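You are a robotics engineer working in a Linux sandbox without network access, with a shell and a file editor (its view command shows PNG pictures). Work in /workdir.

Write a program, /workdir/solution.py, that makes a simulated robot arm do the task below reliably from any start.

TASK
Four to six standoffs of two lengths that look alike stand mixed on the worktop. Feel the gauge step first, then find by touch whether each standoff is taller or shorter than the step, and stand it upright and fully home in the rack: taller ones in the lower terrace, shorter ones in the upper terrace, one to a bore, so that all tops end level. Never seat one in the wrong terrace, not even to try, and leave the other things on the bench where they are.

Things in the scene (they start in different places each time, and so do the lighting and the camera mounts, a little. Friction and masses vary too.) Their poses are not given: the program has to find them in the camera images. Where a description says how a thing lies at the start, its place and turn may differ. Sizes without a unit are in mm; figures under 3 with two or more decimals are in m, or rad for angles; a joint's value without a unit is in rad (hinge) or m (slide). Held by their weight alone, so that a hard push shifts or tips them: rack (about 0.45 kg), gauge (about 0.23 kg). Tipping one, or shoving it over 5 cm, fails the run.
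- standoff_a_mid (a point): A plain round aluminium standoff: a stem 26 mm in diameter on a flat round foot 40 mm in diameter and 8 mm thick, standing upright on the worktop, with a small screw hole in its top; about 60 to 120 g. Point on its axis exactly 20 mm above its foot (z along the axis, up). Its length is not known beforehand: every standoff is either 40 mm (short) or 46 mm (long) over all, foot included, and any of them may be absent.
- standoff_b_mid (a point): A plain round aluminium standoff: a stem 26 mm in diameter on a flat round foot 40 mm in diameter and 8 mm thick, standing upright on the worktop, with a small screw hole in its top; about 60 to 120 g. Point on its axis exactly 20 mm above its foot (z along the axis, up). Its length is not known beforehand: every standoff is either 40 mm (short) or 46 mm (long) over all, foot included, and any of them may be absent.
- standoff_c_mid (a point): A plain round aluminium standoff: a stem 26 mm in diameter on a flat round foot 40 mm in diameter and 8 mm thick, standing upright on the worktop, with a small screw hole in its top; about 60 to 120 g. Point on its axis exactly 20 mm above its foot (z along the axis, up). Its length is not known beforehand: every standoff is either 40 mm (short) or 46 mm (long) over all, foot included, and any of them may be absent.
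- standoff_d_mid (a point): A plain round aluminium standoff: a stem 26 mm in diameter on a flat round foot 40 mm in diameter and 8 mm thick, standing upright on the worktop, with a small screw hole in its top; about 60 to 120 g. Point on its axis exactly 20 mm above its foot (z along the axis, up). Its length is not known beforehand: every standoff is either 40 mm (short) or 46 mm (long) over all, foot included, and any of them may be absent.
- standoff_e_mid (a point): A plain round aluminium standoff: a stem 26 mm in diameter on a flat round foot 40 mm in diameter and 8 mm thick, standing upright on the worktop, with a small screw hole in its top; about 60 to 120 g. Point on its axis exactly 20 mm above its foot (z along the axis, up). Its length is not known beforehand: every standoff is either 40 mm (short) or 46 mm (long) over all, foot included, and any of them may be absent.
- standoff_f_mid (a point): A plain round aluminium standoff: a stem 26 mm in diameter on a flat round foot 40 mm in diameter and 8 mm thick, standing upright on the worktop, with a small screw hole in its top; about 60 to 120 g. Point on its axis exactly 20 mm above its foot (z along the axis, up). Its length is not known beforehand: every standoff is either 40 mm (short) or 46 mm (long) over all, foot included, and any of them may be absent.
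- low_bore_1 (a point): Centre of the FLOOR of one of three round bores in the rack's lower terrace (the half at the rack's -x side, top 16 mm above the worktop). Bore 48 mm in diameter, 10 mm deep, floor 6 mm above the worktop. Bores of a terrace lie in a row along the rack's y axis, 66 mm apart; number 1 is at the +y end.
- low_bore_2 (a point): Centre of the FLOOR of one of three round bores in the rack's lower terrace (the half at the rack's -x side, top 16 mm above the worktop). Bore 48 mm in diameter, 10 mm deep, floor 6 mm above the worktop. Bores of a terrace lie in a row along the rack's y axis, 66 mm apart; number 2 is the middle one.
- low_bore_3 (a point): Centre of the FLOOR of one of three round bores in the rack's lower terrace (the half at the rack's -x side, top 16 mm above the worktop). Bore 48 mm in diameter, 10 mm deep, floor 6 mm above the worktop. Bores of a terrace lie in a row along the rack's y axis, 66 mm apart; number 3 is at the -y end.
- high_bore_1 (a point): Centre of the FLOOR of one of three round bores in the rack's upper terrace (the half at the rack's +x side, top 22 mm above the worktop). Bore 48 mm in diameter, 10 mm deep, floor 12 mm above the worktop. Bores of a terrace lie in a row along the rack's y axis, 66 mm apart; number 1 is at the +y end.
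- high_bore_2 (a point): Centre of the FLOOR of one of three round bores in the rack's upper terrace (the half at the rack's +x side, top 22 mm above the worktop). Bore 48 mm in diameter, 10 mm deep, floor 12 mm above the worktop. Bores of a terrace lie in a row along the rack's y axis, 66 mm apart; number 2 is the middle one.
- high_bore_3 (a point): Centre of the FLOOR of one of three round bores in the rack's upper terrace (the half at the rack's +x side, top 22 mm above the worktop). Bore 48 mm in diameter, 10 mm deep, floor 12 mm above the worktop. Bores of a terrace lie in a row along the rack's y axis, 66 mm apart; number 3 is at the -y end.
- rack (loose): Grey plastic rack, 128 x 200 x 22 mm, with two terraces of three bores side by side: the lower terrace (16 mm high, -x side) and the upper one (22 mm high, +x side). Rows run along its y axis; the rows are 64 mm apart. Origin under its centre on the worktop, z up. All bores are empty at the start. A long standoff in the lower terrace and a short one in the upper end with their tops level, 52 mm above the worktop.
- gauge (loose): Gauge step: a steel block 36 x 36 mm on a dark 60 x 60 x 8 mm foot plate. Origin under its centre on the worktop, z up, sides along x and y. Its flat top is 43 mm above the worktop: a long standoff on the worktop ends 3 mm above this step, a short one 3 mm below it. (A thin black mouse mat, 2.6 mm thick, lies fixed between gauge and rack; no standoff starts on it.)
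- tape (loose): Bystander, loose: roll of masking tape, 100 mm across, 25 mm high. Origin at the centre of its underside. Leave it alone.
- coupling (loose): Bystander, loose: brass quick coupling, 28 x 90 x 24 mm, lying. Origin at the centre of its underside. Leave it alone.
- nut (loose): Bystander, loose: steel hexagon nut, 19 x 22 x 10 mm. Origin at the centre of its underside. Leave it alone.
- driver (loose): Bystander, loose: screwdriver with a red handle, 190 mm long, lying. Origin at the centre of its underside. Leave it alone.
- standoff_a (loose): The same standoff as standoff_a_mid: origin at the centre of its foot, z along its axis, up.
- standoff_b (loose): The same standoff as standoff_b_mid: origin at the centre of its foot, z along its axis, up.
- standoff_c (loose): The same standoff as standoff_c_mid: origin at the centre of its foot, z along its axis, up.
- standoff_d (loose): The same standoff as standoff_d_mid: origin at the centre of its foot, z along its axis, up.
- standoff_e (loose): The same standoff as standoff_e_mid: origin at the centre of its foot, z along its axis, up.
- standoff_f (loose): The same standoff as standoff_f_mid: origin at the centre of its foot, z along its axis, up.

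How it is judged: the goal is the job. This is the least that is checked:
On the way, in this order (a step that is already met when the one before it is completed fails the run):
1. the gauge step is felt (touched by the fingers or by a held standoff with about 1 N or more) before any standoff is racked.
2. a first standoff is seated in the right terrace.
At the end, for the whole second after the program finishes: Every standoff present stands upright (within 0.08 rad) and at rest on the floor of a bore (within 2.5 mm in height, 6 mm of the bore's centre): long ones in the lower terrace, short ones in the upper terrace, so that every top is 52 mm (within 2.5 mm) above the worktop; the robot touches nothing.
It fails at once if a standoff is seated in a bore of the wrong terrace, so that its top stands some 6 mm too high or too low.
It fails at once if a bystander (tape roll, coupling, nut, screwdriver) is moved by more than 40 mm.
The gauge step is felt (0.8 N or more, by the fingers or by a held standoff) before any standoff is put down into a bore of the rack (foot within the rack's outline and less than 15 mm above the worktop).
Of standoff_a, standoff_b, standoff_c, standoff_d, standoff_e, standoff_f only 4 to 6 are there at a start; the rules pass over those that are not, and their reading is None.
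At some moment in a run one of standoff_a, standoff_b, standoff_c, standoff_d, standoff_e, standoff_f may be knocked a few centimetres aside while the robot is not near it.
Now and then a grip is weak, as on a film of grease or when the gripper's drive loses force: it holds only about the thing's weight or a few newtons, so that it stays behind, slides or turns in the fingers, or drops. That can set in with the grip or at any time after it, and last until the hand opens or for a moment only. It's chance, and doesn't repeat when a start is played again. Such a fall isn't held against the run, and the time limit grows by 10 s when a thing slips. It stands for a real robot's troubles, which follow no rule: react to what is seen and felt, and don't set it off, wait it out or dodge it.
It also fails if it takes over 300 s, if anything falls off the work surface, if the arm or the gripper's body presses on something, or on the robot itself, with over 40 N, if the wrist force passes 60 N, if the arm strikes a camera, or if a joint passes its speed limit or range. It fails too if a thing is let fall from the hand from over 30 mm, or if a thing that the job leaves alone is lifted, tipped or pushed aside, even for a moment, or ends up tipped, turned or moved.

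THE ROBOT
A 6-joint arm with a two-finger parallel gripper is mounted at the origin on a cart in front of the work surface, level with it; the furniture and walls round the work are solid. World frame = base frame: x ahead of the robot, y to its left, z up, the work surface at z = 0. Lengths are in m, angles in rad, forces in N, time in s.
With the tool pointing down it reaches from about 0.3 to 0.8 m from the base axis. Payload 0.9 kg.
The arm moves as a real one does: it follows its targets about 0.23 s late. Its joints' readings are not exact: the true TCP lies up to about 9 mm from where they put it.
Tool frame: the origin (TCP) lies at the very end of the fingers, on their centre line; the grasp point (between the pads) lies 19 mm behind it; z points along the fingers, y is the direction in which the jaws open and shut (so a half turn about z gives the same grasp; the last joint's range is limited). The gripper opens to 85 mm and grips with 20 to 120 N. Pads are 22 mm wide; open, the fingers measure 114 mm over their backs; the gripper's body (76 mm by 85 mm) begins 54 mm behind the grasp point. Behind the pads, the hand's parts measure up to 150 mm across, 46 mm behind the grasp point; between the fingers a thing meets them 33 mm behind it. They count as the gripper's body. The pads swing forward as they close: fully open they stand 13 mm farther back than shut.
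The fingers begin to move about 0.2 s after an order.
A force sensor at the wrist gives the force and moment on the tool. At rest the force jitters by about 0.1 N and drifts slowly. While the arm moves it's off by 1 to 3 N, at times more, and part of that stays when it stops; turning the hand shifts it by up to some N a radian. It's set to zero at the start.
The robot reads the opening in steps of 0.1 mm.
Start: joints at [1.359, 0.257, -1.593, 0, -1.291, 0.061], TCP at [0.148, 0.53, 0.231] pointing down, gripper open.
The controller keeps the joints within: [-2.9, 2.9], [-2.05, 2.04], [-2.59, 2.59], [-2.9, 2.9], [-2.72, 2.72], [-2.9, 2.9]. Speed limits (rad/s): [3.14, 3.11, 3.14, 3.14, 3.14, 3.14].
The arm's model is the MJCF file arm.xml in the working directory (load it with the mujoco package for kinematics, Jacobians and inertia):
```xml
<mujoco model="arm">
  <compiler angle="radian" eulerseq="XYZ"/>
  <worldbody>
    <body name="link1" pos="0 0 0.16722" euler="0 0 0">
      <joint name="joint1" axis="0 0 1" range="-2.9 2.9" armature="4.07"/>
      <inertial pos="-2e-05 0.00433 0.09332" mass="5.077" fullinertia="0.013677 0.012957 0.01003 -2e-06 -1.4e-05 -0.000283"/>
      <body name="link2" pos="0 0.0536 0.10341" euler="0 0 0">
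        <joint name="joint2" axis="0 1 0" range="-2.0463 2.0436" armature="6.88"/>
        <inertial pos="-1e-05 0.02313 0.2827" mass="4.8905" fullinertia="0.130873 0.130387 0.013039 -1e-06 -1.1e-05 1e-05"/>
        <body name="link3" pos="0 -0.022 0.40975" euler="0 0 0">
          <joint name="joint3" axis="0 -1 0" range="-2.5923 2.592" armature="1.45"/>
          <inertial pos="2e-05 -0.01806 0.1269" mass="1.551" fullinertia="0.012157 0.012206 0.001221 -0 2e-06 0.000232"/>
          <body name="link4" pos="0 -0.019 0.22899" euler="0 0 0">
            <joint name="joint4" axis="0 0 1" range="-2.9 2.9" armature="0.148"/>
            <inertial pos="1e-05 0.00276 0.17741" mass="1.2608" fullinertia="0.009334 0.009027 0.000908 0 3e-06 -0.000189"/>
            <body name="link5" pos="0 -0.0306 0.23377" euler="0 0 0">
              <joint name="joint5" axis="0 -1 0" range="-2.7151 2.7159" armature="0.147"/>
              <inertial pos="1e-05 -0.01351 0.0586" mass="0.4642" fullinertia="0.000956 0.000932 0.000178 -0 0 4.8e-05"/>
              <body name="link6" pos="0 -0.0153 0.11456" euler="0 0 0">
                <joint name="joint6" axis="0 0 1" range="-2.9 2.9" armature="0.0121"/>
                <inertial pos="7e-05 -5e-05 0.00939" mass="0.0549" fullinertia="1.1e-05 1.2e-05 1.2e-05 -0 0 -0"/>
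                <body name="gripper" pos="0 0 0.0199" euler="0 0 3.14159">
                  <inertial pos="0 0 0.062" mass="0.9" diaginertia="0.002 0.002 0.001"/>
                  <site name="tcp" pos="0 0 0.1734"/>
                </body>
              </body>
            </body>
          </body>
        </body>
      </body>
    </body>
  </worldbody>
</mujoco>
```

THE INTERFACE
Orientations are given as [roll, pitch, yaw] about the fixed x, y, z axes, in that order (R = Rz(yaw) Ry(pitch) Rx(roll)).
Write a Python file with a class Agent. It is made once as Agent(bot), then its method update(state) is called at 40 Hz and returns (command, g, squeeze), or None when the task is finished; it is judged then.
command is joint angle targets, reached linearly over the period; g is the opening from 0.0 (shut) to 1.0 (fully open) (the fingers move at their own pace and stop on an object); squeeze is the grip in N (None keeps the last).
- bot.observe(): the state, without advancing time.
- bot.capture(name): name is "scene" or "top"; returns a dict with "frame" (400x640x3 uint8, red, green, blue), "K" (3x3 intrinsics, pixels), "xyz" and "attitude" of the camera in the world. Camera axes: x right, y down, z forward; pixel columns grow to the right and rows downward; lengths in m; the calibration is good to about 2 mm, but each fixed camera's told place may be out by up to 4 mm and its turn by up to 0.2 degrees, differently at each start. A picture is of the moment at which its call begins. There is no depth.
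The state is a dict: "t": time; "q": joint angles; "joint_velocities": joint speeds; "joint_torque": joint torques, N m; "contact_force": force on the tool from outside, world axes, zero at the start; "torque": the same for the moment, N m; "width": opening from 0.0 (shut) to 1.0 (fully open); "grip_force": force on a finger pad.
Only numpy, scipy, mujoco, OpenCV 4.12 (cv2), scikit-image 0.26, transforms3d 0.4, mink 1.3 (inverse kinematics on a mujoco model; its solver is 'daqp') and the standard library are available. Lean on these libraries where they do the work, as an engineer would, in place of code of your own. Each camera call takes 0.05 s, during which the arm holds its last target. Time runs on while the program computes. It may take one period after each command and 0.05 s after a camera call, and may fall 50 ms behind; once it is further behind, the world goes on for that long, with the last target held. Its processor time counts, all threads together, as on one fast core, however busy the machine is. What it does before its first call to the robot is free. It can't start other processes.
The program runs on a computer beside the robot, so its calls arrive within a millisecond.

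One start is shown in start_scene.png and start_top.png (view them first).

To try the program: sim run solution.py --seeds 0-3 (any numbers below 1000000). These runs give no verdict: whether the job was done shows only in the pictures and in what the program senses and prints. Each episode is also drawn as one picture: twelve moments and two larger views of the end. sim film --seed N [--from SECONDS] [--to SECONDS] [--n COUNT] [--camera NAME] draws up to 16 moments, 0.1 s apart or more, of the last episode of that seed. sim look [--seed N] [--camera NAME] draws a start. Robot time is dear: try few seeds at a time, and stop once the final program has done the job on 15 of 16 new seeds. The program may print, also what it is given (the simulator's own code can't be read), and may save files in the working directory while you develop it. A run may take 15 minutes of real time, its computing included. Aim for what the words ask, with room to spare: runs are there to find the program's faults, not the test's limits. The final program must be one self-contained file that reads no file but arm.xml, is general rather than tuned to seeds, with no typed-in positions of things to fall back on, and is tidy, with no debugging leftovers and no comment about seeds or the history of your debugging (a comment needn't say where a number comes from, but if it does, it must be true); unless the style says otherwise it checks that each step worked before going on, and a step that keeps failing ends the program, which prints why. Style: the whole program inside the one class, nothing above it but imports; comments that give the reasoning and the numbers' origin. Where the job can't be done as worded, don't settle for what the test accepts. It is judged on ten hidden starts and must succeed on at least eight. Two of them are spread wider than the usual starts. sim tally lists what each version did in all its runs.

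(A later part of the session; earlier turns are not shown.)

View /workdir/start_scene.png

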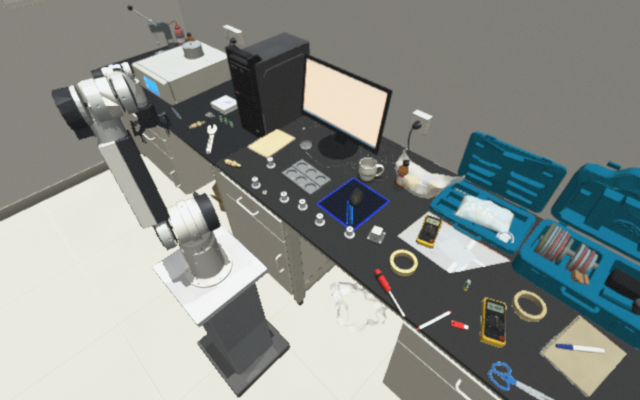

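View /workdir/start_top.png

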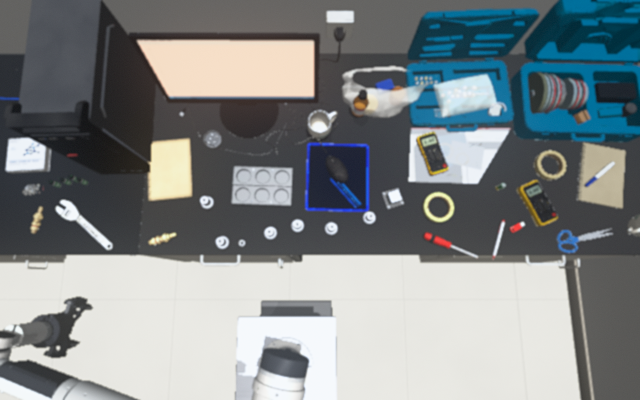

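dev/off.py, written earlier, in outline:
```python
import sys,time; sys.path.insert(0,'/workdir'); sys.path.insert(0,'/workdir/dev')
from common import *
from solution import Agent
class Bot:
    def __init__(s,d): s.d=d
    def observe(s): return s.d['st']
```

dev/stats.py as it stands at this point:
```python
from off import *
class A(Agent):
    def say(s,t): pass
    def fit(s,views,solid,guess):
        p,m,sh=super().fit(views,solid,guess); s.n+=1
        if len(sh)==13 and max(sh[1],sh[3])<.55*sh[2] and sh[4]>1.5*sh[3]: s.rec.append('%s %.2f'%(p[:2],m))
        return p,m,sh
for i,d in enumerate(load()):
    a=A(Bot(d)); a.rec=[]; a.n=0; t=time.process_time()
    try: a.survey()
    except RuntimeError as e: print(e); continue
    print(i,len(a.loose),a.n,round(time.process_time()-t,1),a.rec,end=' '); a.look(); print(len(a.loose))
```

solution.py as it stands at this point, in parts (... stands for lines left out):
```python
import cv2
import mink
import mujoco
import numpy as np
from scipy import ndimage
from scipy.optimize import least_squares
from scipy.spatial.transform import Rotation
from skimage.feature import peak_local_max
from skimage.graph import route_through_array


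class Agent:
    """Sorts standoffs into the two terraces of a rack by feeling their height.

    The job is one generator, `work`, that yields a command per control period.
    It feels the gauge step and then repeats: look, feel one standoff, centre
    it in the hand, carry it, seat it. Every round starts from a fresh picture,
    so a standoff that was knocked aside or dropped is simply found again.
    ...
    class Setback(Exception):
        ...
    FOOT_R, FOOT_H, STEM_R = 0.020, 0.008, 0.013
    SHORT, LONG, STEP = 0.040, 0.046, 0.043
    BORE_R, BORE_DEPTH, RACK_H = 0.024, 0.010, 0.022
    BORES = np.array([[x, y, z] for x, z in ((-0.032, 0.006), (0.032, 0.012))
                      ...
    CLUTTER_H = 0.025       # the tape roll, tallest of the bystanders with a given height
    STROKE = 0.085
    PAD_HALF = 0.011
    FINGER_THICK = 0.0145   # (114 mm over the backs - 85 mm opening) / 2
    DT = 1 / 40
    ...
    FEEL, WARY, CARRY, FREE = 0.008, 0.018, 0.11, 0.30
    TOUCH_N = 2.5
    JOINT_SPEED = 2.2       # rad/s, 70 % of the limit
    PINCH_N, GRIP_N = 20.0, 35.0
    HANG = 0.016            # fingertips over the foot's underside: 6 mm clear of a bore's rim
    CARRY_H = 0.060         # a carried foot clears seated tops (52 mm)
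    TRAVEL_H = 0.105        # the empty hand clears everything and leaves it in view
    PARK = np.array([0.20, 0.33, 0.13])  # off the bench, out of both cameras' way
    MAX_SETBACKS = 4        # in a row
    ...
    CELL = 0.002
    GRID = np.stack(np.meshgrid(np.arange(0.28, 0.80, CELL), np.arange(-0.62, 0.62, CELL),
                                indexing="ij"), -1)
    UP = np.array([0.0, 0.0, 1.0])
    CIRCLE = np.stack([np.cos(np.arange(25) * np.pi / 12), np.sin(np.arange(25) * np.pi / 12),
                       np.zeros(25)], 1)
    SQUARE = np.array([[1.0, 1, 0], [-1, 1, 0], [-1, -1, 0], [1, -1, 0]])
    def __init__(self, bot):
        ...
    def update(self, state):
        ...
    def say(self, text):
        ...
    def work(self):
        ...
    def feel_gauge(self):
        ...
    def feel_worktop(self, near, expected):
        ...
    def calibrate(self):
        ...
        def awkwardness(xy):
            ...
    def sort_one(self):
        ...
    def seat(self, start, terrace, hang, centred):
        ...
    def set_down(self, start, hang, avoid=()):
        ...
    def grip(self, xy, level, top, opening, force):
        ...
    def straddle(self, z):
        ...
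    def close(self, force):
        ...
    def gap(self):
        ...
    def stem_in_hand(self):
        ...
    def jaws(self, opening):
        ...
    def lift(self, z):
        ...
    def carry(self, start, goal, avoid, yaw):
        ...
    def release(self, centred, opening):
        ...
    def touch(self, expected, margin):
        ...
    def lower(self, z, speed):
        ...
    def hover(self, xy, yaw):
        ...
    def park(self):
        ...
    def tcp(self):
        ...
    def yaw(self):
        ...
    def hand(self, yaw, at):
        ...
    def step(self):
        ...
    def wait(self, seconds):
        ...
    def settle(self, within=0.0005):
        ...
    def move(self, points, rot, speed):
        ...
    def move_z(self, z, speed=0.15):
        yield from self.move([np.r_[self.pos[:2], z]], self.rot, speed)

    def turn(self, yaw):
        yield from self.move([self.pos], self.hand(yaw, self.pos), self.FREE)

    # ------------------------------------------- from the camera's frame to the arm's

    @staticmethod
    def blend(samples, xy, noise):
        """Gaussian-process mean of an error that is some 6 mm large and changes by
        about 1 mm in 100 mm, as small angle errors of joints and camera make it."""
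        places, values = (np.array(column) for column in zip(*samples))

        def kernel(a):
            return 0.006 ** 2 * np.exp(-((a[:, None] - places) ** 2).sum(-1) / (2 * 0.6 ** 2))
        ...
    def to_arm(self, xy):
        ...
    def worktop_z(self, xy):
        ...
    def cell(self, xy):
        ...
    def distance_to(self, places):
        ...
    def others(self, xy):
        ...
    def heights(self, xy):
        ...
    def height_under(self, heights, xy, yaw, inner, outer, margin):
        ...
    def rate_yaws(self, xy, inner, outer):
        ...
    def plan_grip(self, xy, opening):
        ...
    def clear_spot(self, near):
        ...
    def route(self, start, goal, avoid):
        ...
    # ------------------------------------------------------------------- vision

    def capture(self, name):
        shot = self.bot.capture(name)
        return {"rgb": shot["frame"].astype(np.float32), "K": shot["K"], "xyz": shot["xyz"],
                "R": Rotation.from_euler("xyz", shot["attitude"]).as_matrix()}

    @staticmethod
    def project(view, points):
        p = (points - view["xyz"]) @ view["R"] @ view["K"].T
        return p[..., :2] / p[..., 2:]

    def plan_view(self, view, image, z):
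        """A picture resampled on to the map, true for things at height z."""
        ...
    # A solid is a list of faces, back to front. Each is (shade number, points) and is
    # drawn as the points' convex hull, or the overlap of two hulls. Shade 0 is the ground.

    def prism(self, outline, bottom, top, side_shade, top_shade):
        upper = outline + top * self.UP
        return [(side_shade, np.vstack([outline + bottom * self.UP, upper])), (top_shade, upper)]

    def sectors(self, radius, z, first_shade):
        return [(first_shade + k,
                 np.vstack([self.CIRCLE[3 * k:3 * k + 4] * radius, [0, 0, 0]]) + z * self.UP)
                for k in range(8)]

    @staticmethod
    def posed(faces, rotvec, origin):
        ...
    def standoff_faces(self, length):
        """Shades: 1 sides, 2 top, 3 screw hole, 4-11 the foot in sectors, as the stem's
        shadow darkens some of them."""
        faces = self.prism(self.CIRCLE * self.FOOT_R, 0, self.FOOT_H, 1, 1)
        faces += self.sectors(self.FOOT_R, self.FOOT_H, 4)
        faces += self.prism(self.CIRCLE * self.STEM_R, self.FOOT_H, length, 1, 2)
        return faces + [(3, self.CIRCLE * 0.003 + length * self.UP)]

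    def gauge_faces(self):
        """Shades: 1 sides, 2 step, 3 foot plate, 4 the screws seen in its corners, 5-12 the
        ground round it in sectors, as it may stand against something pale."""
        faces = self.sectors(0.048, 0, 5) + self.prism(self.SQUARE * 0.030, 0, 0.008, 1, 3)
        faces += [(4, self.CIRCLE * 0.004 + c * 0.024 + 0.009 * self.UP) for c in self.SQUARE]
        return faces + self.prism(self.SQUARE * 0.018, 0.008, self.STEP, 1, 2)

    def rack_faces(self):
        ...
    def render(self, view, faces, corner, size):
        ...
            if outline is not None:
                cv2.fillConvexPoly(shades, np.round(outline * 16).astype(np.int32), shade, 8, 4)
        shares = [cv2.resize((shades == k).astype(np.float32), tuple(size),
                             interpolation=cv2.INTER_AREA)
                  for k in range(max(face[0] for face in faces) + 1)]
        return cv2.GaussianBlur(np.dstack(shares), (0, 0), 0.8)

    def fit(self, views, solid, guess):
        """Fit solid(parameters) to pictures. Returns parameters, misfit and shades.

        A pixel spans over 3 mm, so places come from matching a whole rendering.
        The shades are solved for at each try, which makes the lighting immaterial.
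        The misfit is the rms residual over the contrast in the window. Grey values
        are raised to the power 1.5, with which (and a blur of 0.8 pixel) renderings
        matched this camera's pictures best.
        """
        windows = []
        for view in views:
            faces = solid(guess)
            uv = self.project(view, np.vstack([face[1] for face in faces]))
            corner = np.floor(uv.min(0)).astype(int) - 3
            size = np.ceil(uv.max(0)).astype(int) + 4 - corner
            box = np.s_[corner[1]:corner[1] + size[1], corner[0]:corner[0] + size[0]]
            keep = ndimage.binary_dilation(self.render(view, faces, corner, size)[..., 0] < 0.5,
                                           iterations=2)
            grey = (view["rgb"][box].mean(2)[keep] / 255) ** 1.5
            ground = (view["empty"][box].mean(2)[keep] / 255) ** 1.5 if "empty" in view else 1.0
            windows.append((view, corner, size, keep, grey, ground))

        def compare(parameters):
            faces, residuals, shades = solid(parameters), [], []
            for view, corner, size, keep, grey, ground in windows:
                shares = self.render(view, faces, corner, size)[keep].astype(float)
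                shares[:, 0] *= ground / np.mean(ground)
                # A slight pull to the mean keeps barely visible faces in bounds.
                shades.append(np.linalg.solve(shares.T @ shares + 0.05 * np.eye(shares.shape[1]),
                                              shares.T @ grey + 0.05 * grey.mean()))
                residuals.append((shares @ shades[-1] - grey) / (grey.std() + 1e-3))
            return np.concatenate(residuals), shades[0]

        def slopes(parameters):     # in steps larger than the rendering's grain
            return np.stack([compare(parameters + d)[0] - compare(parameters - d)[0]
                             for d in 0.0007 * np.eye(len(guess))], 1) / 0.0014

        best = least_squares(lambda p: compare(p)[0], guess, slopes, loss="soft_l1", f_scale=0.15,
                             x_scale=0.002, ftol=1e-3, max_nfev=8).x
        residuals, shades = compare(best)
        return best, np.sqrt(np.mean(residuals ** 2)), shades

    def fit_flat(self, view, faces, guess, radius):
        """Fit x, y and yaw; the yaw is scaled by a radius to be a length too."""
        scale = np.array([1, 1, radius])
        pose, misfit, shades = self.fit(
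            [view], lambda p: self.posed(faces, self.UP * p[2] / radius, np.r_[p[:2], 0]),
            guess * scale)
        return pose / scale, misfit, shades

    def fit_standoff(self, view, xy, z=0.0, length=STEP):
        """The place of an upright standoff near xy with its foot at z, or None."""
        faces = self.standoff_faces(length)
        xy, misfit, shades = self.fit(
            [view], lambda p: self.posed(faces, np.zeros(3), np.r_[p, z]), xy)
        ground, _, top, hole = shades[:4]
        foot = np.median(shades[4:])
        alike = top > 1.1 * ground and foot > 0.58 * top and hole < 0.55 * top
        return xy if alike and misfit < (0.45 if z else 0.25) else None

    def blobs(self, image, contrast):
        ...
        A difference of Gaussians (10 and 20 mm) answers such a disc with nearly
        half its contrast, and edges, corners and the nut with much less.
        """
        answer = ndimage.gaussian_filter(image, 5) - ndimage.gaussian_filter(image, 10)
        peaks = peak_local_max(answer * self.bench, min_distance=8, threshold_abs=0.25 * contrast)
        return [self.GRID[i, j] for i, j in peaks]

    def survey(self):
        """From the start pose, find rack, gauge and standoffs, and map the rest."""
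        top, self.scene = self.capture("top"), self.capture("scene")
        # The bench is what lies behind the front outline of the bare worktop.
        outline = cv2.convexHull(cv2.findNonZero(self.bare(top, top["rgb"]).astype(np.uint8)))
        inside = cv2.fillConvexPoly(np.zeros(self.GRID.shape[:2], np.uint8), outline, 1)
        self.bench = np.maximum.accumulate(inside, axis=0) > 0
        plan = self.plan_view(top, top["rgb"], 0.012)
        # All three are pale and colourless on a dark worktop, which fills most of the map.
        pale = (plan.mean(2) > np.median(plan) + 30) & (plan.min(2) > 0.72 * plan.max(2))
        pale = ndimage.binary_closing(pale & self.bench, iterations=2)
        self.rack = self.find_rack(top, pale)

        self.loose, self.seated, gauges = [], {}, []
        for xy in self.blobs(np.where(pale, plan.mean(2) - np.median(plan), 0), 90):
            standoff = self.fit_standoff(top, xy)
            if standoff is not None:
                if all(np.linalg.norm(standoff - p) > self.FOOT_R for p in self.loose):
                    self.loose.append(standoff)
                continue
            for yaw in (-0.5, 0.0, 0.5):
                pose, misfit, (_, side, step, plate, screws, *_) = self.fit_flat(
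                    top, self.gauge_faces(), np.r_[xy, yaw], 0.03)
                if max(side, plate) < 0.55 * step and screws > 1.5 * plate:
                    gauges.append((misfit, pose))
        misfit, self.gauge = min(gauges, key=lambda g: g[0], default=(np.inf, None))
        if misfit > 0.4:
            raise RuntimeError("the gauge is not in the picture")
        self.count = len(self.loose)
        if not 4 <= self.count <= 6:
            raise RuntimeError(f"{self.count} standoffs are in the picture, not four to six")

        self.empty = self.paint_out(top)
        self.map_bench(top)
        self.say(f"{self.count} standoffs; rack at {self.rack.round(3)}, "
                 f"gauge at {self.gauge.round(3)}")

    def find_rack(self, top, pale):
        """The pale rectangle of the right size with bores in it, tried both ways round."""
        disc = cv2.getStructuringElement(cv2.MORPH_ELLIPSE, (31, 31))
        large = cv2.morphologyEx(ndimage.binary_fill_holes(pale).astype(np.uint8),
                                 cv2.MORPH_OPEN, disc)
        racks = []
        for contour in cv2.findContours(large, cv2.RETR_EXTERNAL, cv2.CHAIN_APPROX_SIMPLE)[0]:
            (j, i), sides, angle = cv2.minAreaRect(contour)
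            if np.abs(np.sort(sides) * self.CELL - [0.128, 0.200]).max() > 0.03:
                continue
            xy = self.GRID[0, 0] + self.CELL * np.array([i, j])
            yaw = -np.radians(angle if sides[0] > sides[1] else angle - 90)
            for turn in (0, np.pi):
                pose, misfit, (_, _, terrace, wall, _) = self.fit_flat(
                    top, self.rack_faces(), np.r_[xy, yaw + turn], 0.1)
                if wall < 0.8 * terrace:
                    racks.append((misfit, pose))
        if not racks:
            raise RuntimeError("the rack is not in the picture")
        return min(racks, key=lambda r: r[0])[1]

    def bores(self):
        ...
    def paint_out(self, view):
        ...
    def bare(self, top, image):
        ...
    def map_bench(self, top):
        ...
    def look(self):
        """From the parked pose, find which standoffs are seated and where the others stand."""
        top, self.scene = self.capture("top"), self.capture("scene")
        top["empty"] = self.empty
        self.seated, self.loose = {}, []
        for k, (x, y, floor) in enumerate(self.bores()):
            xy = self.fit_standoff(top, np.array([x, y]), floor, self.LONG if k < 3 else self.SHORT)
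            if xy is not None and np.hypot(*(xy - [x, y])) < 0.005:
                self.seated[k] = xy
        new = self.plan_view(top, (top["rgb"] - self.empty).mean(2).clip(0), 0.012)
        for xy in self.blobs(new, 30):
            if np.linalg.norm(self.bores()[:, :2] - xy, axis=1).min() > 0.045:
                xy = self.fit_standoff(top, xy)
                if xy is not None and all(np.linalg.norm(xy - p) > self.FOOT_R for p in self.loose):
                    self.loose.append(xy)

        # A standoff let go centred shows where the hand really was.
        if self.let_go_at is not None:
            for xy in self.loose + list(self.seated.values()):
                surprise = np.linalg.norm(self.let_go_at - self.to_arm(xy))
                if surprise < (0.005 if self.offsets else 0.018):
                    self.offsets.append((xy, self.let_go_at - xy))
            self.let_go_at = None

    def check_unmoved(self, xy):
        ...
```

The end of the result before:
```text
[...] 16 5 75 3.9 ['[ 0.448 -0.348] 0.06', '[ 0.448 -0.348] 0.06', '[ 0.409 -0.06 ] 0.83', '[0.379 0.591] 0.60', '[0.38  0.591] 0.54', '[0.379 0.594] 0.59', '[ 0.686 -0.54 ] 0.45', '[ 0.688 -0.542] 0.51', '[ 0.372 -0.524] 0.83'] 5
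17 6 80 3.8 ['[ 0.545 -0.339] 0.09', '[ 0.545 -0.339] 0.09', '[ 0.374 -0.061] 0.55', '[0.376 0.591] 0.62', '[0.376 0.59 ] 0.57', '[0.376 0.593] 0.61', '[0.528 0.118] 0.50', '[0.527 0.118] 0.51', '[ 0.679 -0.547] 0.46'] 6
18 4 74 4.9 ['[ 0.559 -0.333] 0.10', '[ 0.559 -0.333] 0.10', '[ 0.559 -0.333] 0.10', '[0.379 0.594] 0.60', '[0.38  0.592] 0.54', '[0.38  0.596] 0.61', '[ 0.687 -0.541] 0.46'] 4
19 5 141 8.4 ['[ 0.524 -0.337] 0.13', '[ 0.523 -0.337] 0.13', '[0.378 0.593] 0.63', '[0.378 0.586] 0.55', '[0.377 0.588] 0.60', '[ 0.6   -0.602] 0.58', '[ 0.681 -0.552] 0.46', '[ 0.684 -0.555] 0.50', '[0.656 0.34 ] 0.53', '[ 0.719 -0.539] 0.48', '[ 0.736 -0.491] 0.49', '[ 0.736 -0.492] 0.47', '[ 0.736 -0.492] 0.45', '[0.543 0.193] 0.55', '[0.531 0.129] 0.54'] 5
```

```bash
cd /workdir; cat > dev/stats2.py <<'E'
from off import *
from scipy import ndimage
class A(Agent):
    def say(s,t): pass
    def blobs(s,im,c):
        ans=ndimage.gaussian_filter(im,5)-ndimage.gaussian_filter(im,10)
        r=super().blobs(im,c); s.r=[(p,ans[s.cell(p)]) for p in r]; return r
    def fit(s,views,solid,guess):
        p,m,sh=super().fit(views,solid,guess)
        if s.v is not None and np.linalg.norm(guess[:2]-s.v)<.04: print('    ',guess,p,round(m,2),sh)
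        return p,m,sh
for i,d in enumerate(load()):
    a=A(Bot(d)); a.v={14:[.564,-.432],19:[.464,.399]}.get(i)
    try: a.survey()
    except RuntimeError as e: print(e); a.gauge=np.array([.564,-.432])
    mx=a.r[0][1]
    print(i,round(mx),' '.join(('S' if any(np.linalg.norm(p-q)<.02 for q in a.loose) else 'G' if np.linalg.norm(p-a.gauge[:2])<.025 else '')+'%.2f'%(v/mx) for p,v in a.r[:18]))
E
OMP_NUM_THREADS=1 python3 dev/stats2.py
```

```text
0 68 S1.00 S0.99 S0.97 G0.90 S0.80 0.76 0.71 0.62 0.53 0.52 0.49 0.46 0.45 0.40 0.39 0.39 0.38 0.38
1 73 S1.00 S0.92 S0.91 S0.90 G0.79 S0.78 0.68 0.65 0.54 0.53 0.44 0.42 0.42 0.38 0.36 0.35 0.33 0.32
2 72 S1.00 S0.98 S0.97 S0.97 S0.96 S0.87 G0.86 0.75 0.70 0.62 0.48 0.48 0.47 0.44 0.41 0.39 0.37 0.37
3 73 S1.00 S1.00 S0.98 S0.96 S0.93 S0.83 G0.75 0.62 0.57 0.53 0.42 0.41 0.38 0.38 0.34 0.33 0.32
4 76 S1.00 S0.98 G0.97 S0.95 S0.95 S0.95 S0.93 0.69 0.69 0.60 0.60 0.59 0.58 0.56 0.56 0.46 0.45 0.43
5 70 G1.00 S0.98 S0.97 S0.97 S0.87 0.70 0.69 0.60 0.59 0.57 0.56 0.55 0.55 0.55 0.54 0.53 0.49 0.48
6 78 S1.00 S0.98 S0.96 S0.96 S0.96 S0.91 G0.91 0.66 0.64 0.63 0.60 0.59 0.58 0.54 0.54 0.53 0.53 0.53
7 80 S1.00 S0.99 S0.93 S0.92 S0.91 G0.86 0.63 0.59 0.57 0.56 0.51 0.51 0.50 0.46 0.44 0.42 0.42 0.39
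8 72 S1.00 S0.99 S0.97 S0.92 S0.84 G0.76 0.65 0.64 0.62 0.53 0.47 0.45 0.42 0.39 0.38 0.35 0.33 0.33
9 72 S1.00 S0.99 S0.96 G0.96 S0.91 S0.91 S0.87 0.78 0.70 0.65 0.62 0.52 0.52 0.50 0.44 0.43 0.42 0.40
10 79 S1.00 S0.99 S0.99 S0.97 G0.93 S0.90 0.67 0.63 0.58 0.58 0.56 0.56 0.54 0.53 0.52 0.47 0.45 0.45
11 78 S1.00 S0.99 S0.96 G0.94 S0.93 0.71 0.68 0.59 0.58 0.55 0.54 0.53 0.53 0.52 0.50 0.46 0.44 0.42
12 79 S1.00 S1.00 S1.00 S0.99 S0.95 G0.93 S0.91 0.68 0.65 0.58 0.57 0.51 0.50 0.48 0.45 0.43 0.41 0.40
13 71 S1.00 S0.97 S0.90 G0.88 S0.86 S0.84 S0.76 0.76 0.75 0.64 0.57 0.57 0.52 0.50 0.45 0.38 0.37 0.34
     [ 0.568 -0.44 ] [ 0.572 -0.44 ] 0.42 [0.201 0.83  0.727 0.977 0.732 0.883 0.359 0.869 0.677 1.232 0.583 0.804]
     [ 0.568 -0.44  -0.015] [ 0.573 -0.435 -0.01 ] 0.59 [0.137 0.592 0.658 0.2   0.208 0.997 0.086 0.13  0.184 0.137 0.234 0.101 0.494]
     [ 0.568 -0.44   0.   ] [ 0.573 -0.439  0.   ] 0.54 [0.118 0.774 0.593 0.156 0.205 0.814 0.159 0.1   0.242 0.081 0.101 0.069 0.841]
     [ 0.568 -0.44   0.015] [ 0.571 -0.438  0.012] 0.52 [ 0.168  0.783  0.651  0.158  0.343  0.104  0.096  0.146  0.096  0.131 -0.001  0.255  0.998]
the gauge is not in the picture
14 77 S1.00 S0.98 S0.84 S0.79 G0.74 0.60 0.52 0.51 0.45 0.45 0.39 0.38 0.36 0.35 0.31 0.31 0.31 0.30
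15 70 S1.00 G0.98 S0.92 S0.89 S0.82 0.69 0.68 0.58 0.56 0.55 0.55 0.54 0.53 0.50 0.50 0.48 0.48 0.48
16 71 S1.00 S0.98 S0.97 S0.95 S0.79 G0.79 0.74 0.72 0.57 0.49 0.48 0.42 0.39 0.38 0.36 0.36 0.36 0.35
17 72 S1.00 S0.99 S0.97 S0.96 S0.94 G0.91 S0.86 0.62 0.61 0.59 0.58 0.50 0.44 0.44 0.43 0.41 0.41 0.39
18 72 S1.00 S0.97 S0.94 G0.90 S0.84 0.74 0.74 0.61 0.57 0.55 0.52 0.51 0.49 0.41 0.39 0.39 0.37 0.36
     [0.47  0.408] [0.472 0.405] 0.63 [ 0.203  0.887  0.564  1.553 -0.594  0.48   1.6    0.75   0.028  0.249  0.798  0.188]
     [ 0.47   0.408 -0.015] [ 0.469  0.404 -0.015] 0.68 [ 0.123  0.514  0.564  0.283 -0.17   0.087  0.017  0.007  0.087  0.086  0.066  0.062  0.087]
     [0.47  0.408 0.   ] [ 0.462  0.396 -0.005] 0.46 [0.111 0.634 0.663 0.046 0.036 0.116 0.076 0.057 0.103 0.097 0.013 0.05  0.114]
     [0.47  0.408 0.015] [0.464 0.393 0.019] 0.48 [0.111 0.559 0.676 0.041 0.105 0.087 0.114 0.112 0.056 0.009 0.085 0.095 0.061]
19 78 S1.00 S0.98 S0.97 G0.96 S0.92 S0.87 0.84 0.69 0.68 0.59 0.57 0.55 0.53 0.52 0.52 0.52 0.50 0.46
```

```bash
cd /workdir; python3 - <<'E'
s=open('solution.py').read()
a=s.index("    def blobs"); b=s.index("    def survey")
s=s[:a]+'''    def blobs(self, view, image, least):
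        """Bright patches on the bench, about as wide as a foot, strongest first.

        A difference of Gaussians (10 and 20 mm) answers such a disc with about 0.4
        of its contrast, and edges, corners and the nut with less. The places are
        those at a standoff's half height.
        """
        plan = self.plan_view(view, image, self.STEP / 2)
        answer = (ndimage.gaussian_filter(plan, 5) - ndimage.gaussian_filter(plan, 10)) * self.bench
        peaks = peak_local_max(answer, min_distance=8, threshold_abs=least)
        return [self.GRID[i, j] for i, j in peaks]

'''+s[b:]
a=s.index("        plan = self.plan_view(top, top[\"rgb\"], 0.012)"); b=s.index("        self.count = len(self.loose)")
s=s[:a]+'''        # All three are pale and colourless on a dark worktop, which fills most of the map.
        rgb = top["rgb"]
        contrast = rgb.mean(2) - np.median(self.plan_view(top, rgb, 0.0))
        pale = np.where((contrast > 30) & (rgb.min(2) > 0.72 * rgb.max(2)), contrast, 0)
        self.rack = self.find_rack(top, (self.plan_view(top, pale, 0.012) > 30) & self.bench)

        self.loose, self.seated, rest = [], {}, []
        for xy in self.blobs(top, pale, 30):
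            standoff = self.fit_standoff(top, xy)
            if standoff is None:
                rest.append(xy)
            elif all(np.linalg.norm(standoff - p) > self.FOOT_R for p in self.loose):
                self.loose.append(standoff)
        self.gauge = self.find_gauge(top, rest)
'''+s[b:]
s=s.replace('''    def find_rack(self, top, pale):''','''    def find_gauge(self, top, patches):
        """The first bright patch that is a square step on a dark plate with four screws."""
        camera = top["xyz"]
        for xy in patches:
            xy = camera[:2] + (xy - camera[:2]) * (1 - self.STEP / 2 / camera[2])  # step's parallax
            pose, misfit, (_, side, step, plate, screws, *_) = min(
                (self.fit_flat(top, self.gauge_faces(), np.r_[xy, yaw], 0.03)
                 for yaw in (-0.5, 0.0, 0.5)), key=lambda result: result[1])
            if misfit < 0.35 and max(side, plate) < 0.55 * step and screws > 1.5 * plate:
                return pose
        raise RuntimeError("the gauge is not in the picture")

    def find_rack(self, top, pale):''')
s=s.replace('''        large = cv2.morphologyEx(ndimage.binary_fill_holes(pale).astype(np.uint8),
                                 cv2.MORPH_OPEN, disc)''','''        solid = ndimage.binary_fill_holes(ndimage.binary_closing(pale, iterations=2))
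        large = cv2.morphologyEx(solid.astype(np.uint8), cv2.MORPH_OPEN, disc)''')
s=s.replace('''        new = self.plan_view(top, (top["rgb"] - self.empty).mean(2).clip(0), 0.012)
        for xy in self.blobs(new, 30):
''','''        for xy in self.blobs(top, (top["rgb"] - self.empty).mean(2).clip(0), 8):
''')
s=s.replace("def fit(self, views, solid, guess):","def fit(self, views, solid, guess, passes=3):")
s=s.replace('''        residuals, shades = compare(best)
''','''        if passes > 1 and np.linalg.norm(best[:2] - guess[:2]) > 0.002:
            return self.fit(views, solid, best, passes - 1)     # with the windows centred anew
        residuals, shades = compare(best)
''')
s=s.replace('''            box = np.s_''','''            if (corner < 0).any() or (corner + size > view["rgb"].shape[1::-1]).any():
                return guess, np.inf, np.zeros(max(face[0] for face in faces) + 1)
            box = np.s_''')
open('solution.py','w').write(s)
E
cat > dev/stats.py <<'E'
from off import *
class A(Agent):
    def say(s,t): pass
    def fit(s,views,solid,guess,passes=3):
        p,m,sh=super().fit(views,solid,guess,passes); s.n+=1
        if len(sh)==12 and m<.25 and passes==3: s.rec.append((round(np.linalg.norm(p-guess)*1e3,1),round(m,2)))
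        return p,m,sh
for i,d in enumerate(load()):
    a=A(Bot(d)); a.rec=[]; a.n=0; t=time.process_time()
    try: a.survey()
    except RuntimeError as e: print(e); continue
    print(i,len(a.loose),a.n,round(time.process_time()-t,1),a.gauge,a.rack,np.max(a.rec,0),end=' '); a.look(); print(len(a.loose))
E
OMP_NUM_THREADS=1 python3 dev/stats.py
```

```text
0 4 30 1.4 [ 0.518 -0.359  0.025] [0.564 0.071 0.165] [4.1  0.19] 4
1 5 28 1.4 [ 0.567 -0.339  0.181] [ 0.605  0.181 -0.174] [4.8 0.2] 5
2 6 33 1.2 [ 0.527 -0.355  0.278] [0.59  0.155 0.087] [5.8  0.14] 6
3 6 29 1.1 [ 0.461 -0.32   0.332] [0.524 0.137 0.012] [4.1  0.12] 6
4 6 56 1.6 [ 0.538 -0.353 -0.281] [ 0.595  0.122 -0.18 ] [2.8  0.16] 6
5 4 54 1.8 [ 0.566 -0.37  -0.107] [0.588 0.174 0.023] [5.1  0.19] 4
6 6 54 1.9 [ 0.558 -0.366  0.143] [ 0.603  0.103 -0.008] [3.   0.19] 6
7 5 46 2.0 [ 0.537 -0.39   0.269] [0.603 0.061 0.117] [3.9 0.2] 5
8 5 36 1.4 [ 0.535 -0.36   0.212] [ 0.592  0.089 -0.153] [3.6  0.22] 5
9 6 33 1.3 [ 0.519 -0.381  0.335] [ 0.587  0.059 -0.04 ] [4.6  0.14] 6
10 5 62 2.0 [ 0.558 -0.335  0.293] [ 0.615  0.123 -0.244] [2.7  0.17] 5
11 4 53 1.8 [ 0.547 -0.385  0.367] [0.616 0.141 0.174] [3.1  0.16] 4
12 6 51 2.0 [ 0.449 -0.317  0.34 ] [ 0.529  0.177 -0.183] [2.2  0.16] 6
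13 6 34 1.1 [ 0.539 -0.341 -0.244] [0.614 0.178 0.155] [3.3  0.24] 6
the gauge is not in the picture
15 4 46 2.1 [ 0.47  -0.332 -0.371] [ 0.545  0.132 -0.085] [4.4  0.19] 4
16 5 34 1.1 [ 0.448 -0.348 -0.31 ] [0.509 0.174 0.223] [4.8 0.2] 5
17 6 41 1.0 [ 0.545 -0.339 -0.179] [ 0.586  0.193 -0.158] [4.3 0.2] 6
18 4 29 0.8 [ 0.559 -0.333 -0.049] [0.608 0.171 0.109] [4.  0.2] 4
19 6 60 1.7 [ 0.523 -0.337  0.176] [ 0.595  0.146 -0.199] [7.8  0.21] 6
```

```bash
cd /workdir; cat > dev/stats2.py <<'E'
from off import *
class A(Agent):
    def say(s,t): pass
    def fit(s,views,solid,guess,passes=3):
        p,m,sh=super().fit(views,solid,guess,passes)
        if s.v is not None and np.linalg.norm(guess[:2]-s.v)<.03: print('    ',passes,guess,p,round(m,2),sh)
        if len(sh)==12 and m<.4 and passes==3: s.rec.append([*p,m,sh[2]/sh[0],np.median(sh[4:])/sh[2],sh[3]/sh[2]])
        return p,m,sh
T=[];F=[]
for i,d in enumerate(load()):
    a=A(Bot(d)); a.v={14:[.564,-.432]}.get(i); a.rec=[]
    try: a.survey()
    except RuntimeError as e: print(e)
    for r in a.rec: (T if r[0]<.6 and any(np.linalg.norm(r[:2]-q)<.01 for q in a.loose) else F).append(r)
T=np.array(T);F=np.array(F);print(T.min(0),T.max(0)); print(F[(F[:,5]<.7)&(F[:,4]>.45)])
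E
OMP_NUM_THREADS=1 python3 dev/stats2.py
```

```text
     2 [ 0.573 -0.44 ] [ 0.573 -0.439] 0.44 [0.203 0.832 0.723 0.992 0.661 0.884 0.346 0.87  0.725 1.236 0.559 0.83 ]
     3 [ 0.566 -0.438] [ 0.573 -0.439] 0.44 [0.203 0.832 0.723 0.992 0.661 0.884 0.346 0.87  0.725 1.236 0.559 0.83 ]
     1 [ 0.569 -0.432 -0.015] [ 0.569 -0.432 -0.015] 0.61 [0.216 0.388 0.734 0.251 0.095 0.95  0.098 0.105 0.06  0.189 0.124 0.226 0.174]
     2 [ 0.567 -0.432 -0.015] [ 0.569 -0.432 -0.015] 0.61 [0.216 0.388 0.734 0.251 0.095 0.95  0.098 0.105 0.06  0.189 0.124 0.226 0.174]
     3 [ 0.561 -0.432 -0.015] [ 0.569 -0.432 -0.015] 0.61 [0.216 0.388 0.734 0.251 0.095 0.95  0.098 0.105 0.06  0.189 0.124 0.226 0.174]
     2 [ 0.565 -0.433  0.01 ] [ 0.565 -0.433  0.01 ] 0.46 [0.232 0.274 0.82  0.197 0.698 0.032 0.059 0.058 0.079 0.077 0.079 0.086 0.716]
     3 [ 0.561 -0.432  0.   ] [ 0.565 -0.433  0.01 ] 0.46 [0.232 0.274 0.82  0.197 0.698 0.032 0.059 0.058 0.079 0.077 0.079 0.086 0.716]
     2 [ 0.565 -0.433  0.01 ] [ 0.565 -0.433  0.01 ] 0.46 [0.234 0.27  0.823 0.197 0.702 0.033 0.059 0.059 0.075 0.074 0.082 0.092 0.707]
     3 [ 0.561 -0.432  0.015] [ 0.565 -0.433  0.01 ] 0.46 [0.234 0.27  0.823 0.197 0.702 0.033 0.059 0.059 0.075 0.074 0.082 0.092 0.707]
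the gauge is not in the picture
[ 0.386 -0.418  0.073  5.255  0.718 -0.162] [ 0.564  0.401  0.179 10.171  1.177  0.366]
[]
```

```bash
cd /workdir; python3 - <<'E'
s=open('solution.py').read()
s=s.replace('''        """Shades: 1 sides, 2 step, 3 foot plate, 4 the screws seen in its corners, 5-12 the
        ground round it in sectors, as it may stand against something pale."""
        faces = self.sectors(0.048, 0, 5) + self.prism(self.SQUARE * 0.030, 0, 0.008, 1, 3)
''','''        """Shades: 1 sides, 2 step, 3 foot plate, 4 the screws seen in its corners."""
        faces = self.prism(self.SQUARE * 0.030, 0, 0.008, 1, 3)
''')
a=s.index("    def sectors"); b=s.index("    @staticmethod\n    def posed")
s=s[:a]+s[b:]
s=s.replace('''        faces = self.prism(self.CIRCLE * self.FOOT_R, 0, self.FOOT_H, 1, 1)
        faces += self.sectors(self.FOOT_R, self.FOOT_H, 4)
''','''        rim = self.CIRCLE * self.FOOT_R
        faces = self.prism(rim, 0, self.FOOT_H, 1, 1)
        faces += [(4 + k, np.vstack([rim[3 * k:3 * k + 4], [0, 0, 0]]) + self.FOOT_H * self.UP)
                  for k in range(8)]
''')
s=s.replace("def fit(self, views, solid, guess, passes=3):","def fit(self, views, solid, guess, most_ground=0.998, passes=3):")
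s=s.replace('''            keep = ndimage.binary_dilation(self.render(view, faces, corner, size)[..., 0] < 0.5,
                                           iterations=2)
''','''            keep = self.render(view, faces, corner, size)[..., 0] < most_ground
''')
s=s.replace("return self.fit(views, solid, best, passes - 1)     # with the windows centred anew","return self.fit(views, solid, best, most_ground, passes - 1)  # centre the windows anew")
s=s.replace("def fit_flat(self, view, faces, guess, radius):","def fit_flat(self, view, faces, guess, radius, most_ground=0.998):")
s=s.replace("            guess * scale)","            guess * scale, most_ground)")
s=s.replace('''            pose, misfit, (_, side, step, plate, screws, *_) = min(
                (self.fit_flat(top, self.gauge_faces(), np.r_[xy, yaw], 0.03)
''','''            # The ground is left out of the fit, as the gauge may stand against white paper.
            pose, misfit, (_, side, step, plate, screws) = min(
                (self.fit_flat(top, self.gauge_faces(), np.r_[xy, yaw], 0.03, most_ground=0.25)
''')
s=s.replace("(0.45 if z else 0.25)","(0.45 if z else 0.35)")
open('solution.py','w').write(s)
E
cat > dev/stats2.py <<'E'
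from off import *
class A(Agent):
    def say(s,t): pass
    def fit(s,views,solid,guess,mg=.998,passes=3):
        p,m,sh=super().fit(views,solid,guess,mg,passes)
        if mg<.5 and passes==3: s.g.append((round(m,2),p,sh))
        if len(sh)==12 and m<.5 and passes==3: s.rec.append([*p,m,sh[2]/sh[0],np.median(sh[4:])/sh[2],sh[3]/sh[2]])
        return p,m,sh
T=[];F=[]
for i,d in enumerate(load()):
    a=A(Bot(d)); a.rec=[]; a.g=[]
    try: a.survey()
    except RuntimeError as e: print(e)
    print(i,len(a.loose),len(a.g),a.rack,min(a.g,key=lambda r:r[0]))
    for r in a.rec: (T if r[0]<.6 and any(np.linalg.norm(r[:2]-q)<.01 for q in a.loose) else F).append(r)
T=np.array(T);F=np.array(F);print(T.min(0),T.max(0)); print(F[(F[:,5]<.7)&(F[:,4]>.45)])
E
OMP_NUM_THREADS=1 python3 dev/stats2.py
cat > dev/mk.py <<'E'
# builds dev/run.py: the solution plus logging
import sys
s=open('/workdir/solution.py').read().replace('class Agent:','class Base:')
s+='''

import pickle, time
class Agent(Base):
    def __init__(s,bot):
        s.log=[]; s.shots=[]; s.msgs=[]; s.name='/workdir/data/run_%d.pkl'%time.time_ns(); print(s.name); super().__init__(bot)
    def dump(s): pickle.dump((s.log,s.shots,s.msgs),open(s.name,'wb'))
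    def capture(s,n):
        v=super().capture(n)
        s.shots.append(dict(name=n,t=s.state['t'],pos=s.pos.copy(),view=dict(v,rgb=v['rgb'].astype(np.uint8)),loose=list(getattr(s,'loose',[])),seated=dict(getattr(s,'seated',{}))))
        return v
    def look(s):
        n=len(s.offsets); pred=None if s.let_go_at is None else s.let_go_at.copy(); super().look()
        B=s.bores()
        print('        look: loose',len(s.loose),'seated',{k:((p-B[k,:2])*1e3).round(1).tolist() for k,p in s.seated.items()},'offset',(s.offsets[-1][1]*1e3).round(1) if len(s.offsets)>n else None)
    def update(s,st):
        r=super().update(st)
        s.log.append(dict(st,cmd=s.pos.copy(),tcp=s.tcp(),hold=s.holding))
        if r is None: s.dump()
        return r
'''
if len(sys.argv)>1: s+=open(sys.argv[1]).read()
open('/workdir/dev/run.py','w').write(s)
E
python3 dev/mk.py; time sim run dev/run.py --seeds 0-1
```

```text
0 4 3 [0.564 0.071 0.164] (np.float64(0.14), array([ 0.518, -0.359,  0.001]), array([0.091, 0.125, 0.72 , 0.213, 0.652]))
1 5 3 [ 0.605  0.181 -0.174] (np.float64(0.1), array([ 0.567, -0.339,  0.006]), array([0.067, 0.157, 0.668, 0.205, 0.535]))
2 6 3 [0.59  0.155 0.087] (np.float64(0.15), array([ 0.527, -0.355,  0.009]), array([0.083, 0.315, 0.753, 0.196, 0.644]))
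3 6 3 [0.524 0.137 0.012] (np.float64(0.08), array([ 0.461, -0.32 ,  0.01 ]), array([0.057, 0.229, 0.632, 0.196, 0.494]))
4 6 3 [ 0.595  0.122 -0.18 ] (np.float64(0.16), array([ 0.538, -0.352, -0.008]), array([0.159, 0.241, 1.012, 0.265, 0.97 ]))
5 4 3 [0.588 0.174 0.024] (np.float64(0.15), array([ 0.566, -0.37 , -0.004]), array([0.134, 0.266, 1.   , 0.286, 0.999]))
6 6 3 [ 0.603  0.103 -0.009] (np.float64(0.11), array([ 0.558, -0.366,  0.004]), array([0.112, 0.189, 0.959, 0.321, 0.898]))
7 5 3 [0.603 0.061 0.117] (np.float64(0.09), array([ 0.536, -0.39 ,  0.008]), array([0.11 , 0.144, 0.891, 0.288, 0.759]))
8 5 3 [ 0.592  0.089 -0.153] (np.float64(0.12), array([ 0.535, -0.36 ,  0.006]), array([0.094, 0.183, 0.676, 0.234, 0.572]))
9 6 3 [ 0.587  0.059 -0.039] (np.float64(0.13), array([ 0.519, -0.381,  0.01 ]), array([0.05 , 0.331, 0.83 , 0.178, 0.683]))
10 5 3 [ 0.615  0.123 -0.244] (np.float64(0.17), array([ 0.558, -0.335,  0.009]), array([0.148, 0.323, 1.029, 0.275, 0.942]))
11 4 3 [0.616 0.141 0.174] (np.float64(0.15), array([ 0.546, -0.385,  0.011]), array([0.124, 0.188, 0.963, 0.238, 0.912]))
12 6 3 [ 0.529  0.177 -0.183] (np.float64(0.2), array([ 0.449, -0.317,  0.01 ]), array([0.24 , 0.352, 1.038, 0.304, 0.969]))
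13 6 3 [0.614 0.178 0.155] (np.float64(0.14), array([ 0.539, -0.34 , -0.007]), array([0.072, 0.229, 0.715, 0.16 , 0.511]))
14 4 3 [ 0.607  0.076 -0.271] (np.float64(0.08), array([ 0.564, -0.432,  0.011]), array([0.09 , 0.196, 0.826, 0.229, 0.69 ]))
15 4 3 [ 0.545  0.132 -0.085] (np.float64(0.16), array([ 0.47 , -0.332, -0.011]), array([0.148, 0.278, 1.006, 0.322, 0.957]))
16 5 3 [0.509 0.174 0.224] (np.float64(0.07), array([ 0.448, -0.348, -0.009]), array([0.06 , 0.195, 0.654, 0.216, 0.489]))
17 6 3 [ 0.587  0.193 -0.159] (np.float64(0.11), array([ 0.545, -0.339, -0.005]), array([0.109, 0.169, 0.834, 0.227, 0.785]))
18 4 3 [0.608 0.171 0.109] (np.float64(0.14), array([ 0.559, -0.333, -0.001]), array([0.088, 0.198, 0.877, 0.275, 0.725]))
19 6 3 [ 0.595  0.146 -0.199] (np.float64(0.17), array([ 0.522, -0.336,  0.004]), array([0.121, 0.202, 1.022, 0.279, 0.688]))
[ 0.386 -0.418  0.065  5.758  0.715 -0.186] [ 0.564  0.401  0.169 11.3    1.179  0.373]
[[0.752 0.266 0.474 2.886 1.088 0.536]]
seed 0: ran (24.42 s, 0.77 s of it while the program computed)
  peaks (forces smoothed over 0.04 s; joint_speed as a share of its limit): {'wrist_N': 10.79, 'joint_speed': 0.52}
  printed:
    /workdir/data/run_1799223556397563176.pkl
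    [  0.0 s] 6 standoffs; rack at [0.524 0.137 0.012], gauge at [ 0.461 -0.32   0.337]
    [ 10.7 s] gauge step felt: 43.2 mm
    [ 23.1 s] giving up: the arm cannot reach [0.421 0.099 0.114]
seed 1: ran (24.77 s, 0.37 s of it while the program computed)
  peaks (forces smoothed over 0.04 s; joint_speed as a share of its limit): {'wrist_N': 8.33, 'joint_speed': 0.5}
  printed:
    /workdir/data/run_1799223556674423754.pkl
    [  0.0 s] 4 standoffs; rack at [0.564 0.071 0.164], gauge at [ 0.518 -0.359  0.039]
    [ 10.4 s] gauge step felt: 43.1 mm
    [ 23.5 s] giving up: the arm cannot reach [0.47  0.25  0.111]
seed 0 drawn, picture: /workdir/pics/film_24_0.png
seed 1 drawn, picture: /workdir/pics/film_24_1.png
2 run

real	0m35.707s
user	0m0.050s
sys	0m0.000s
```

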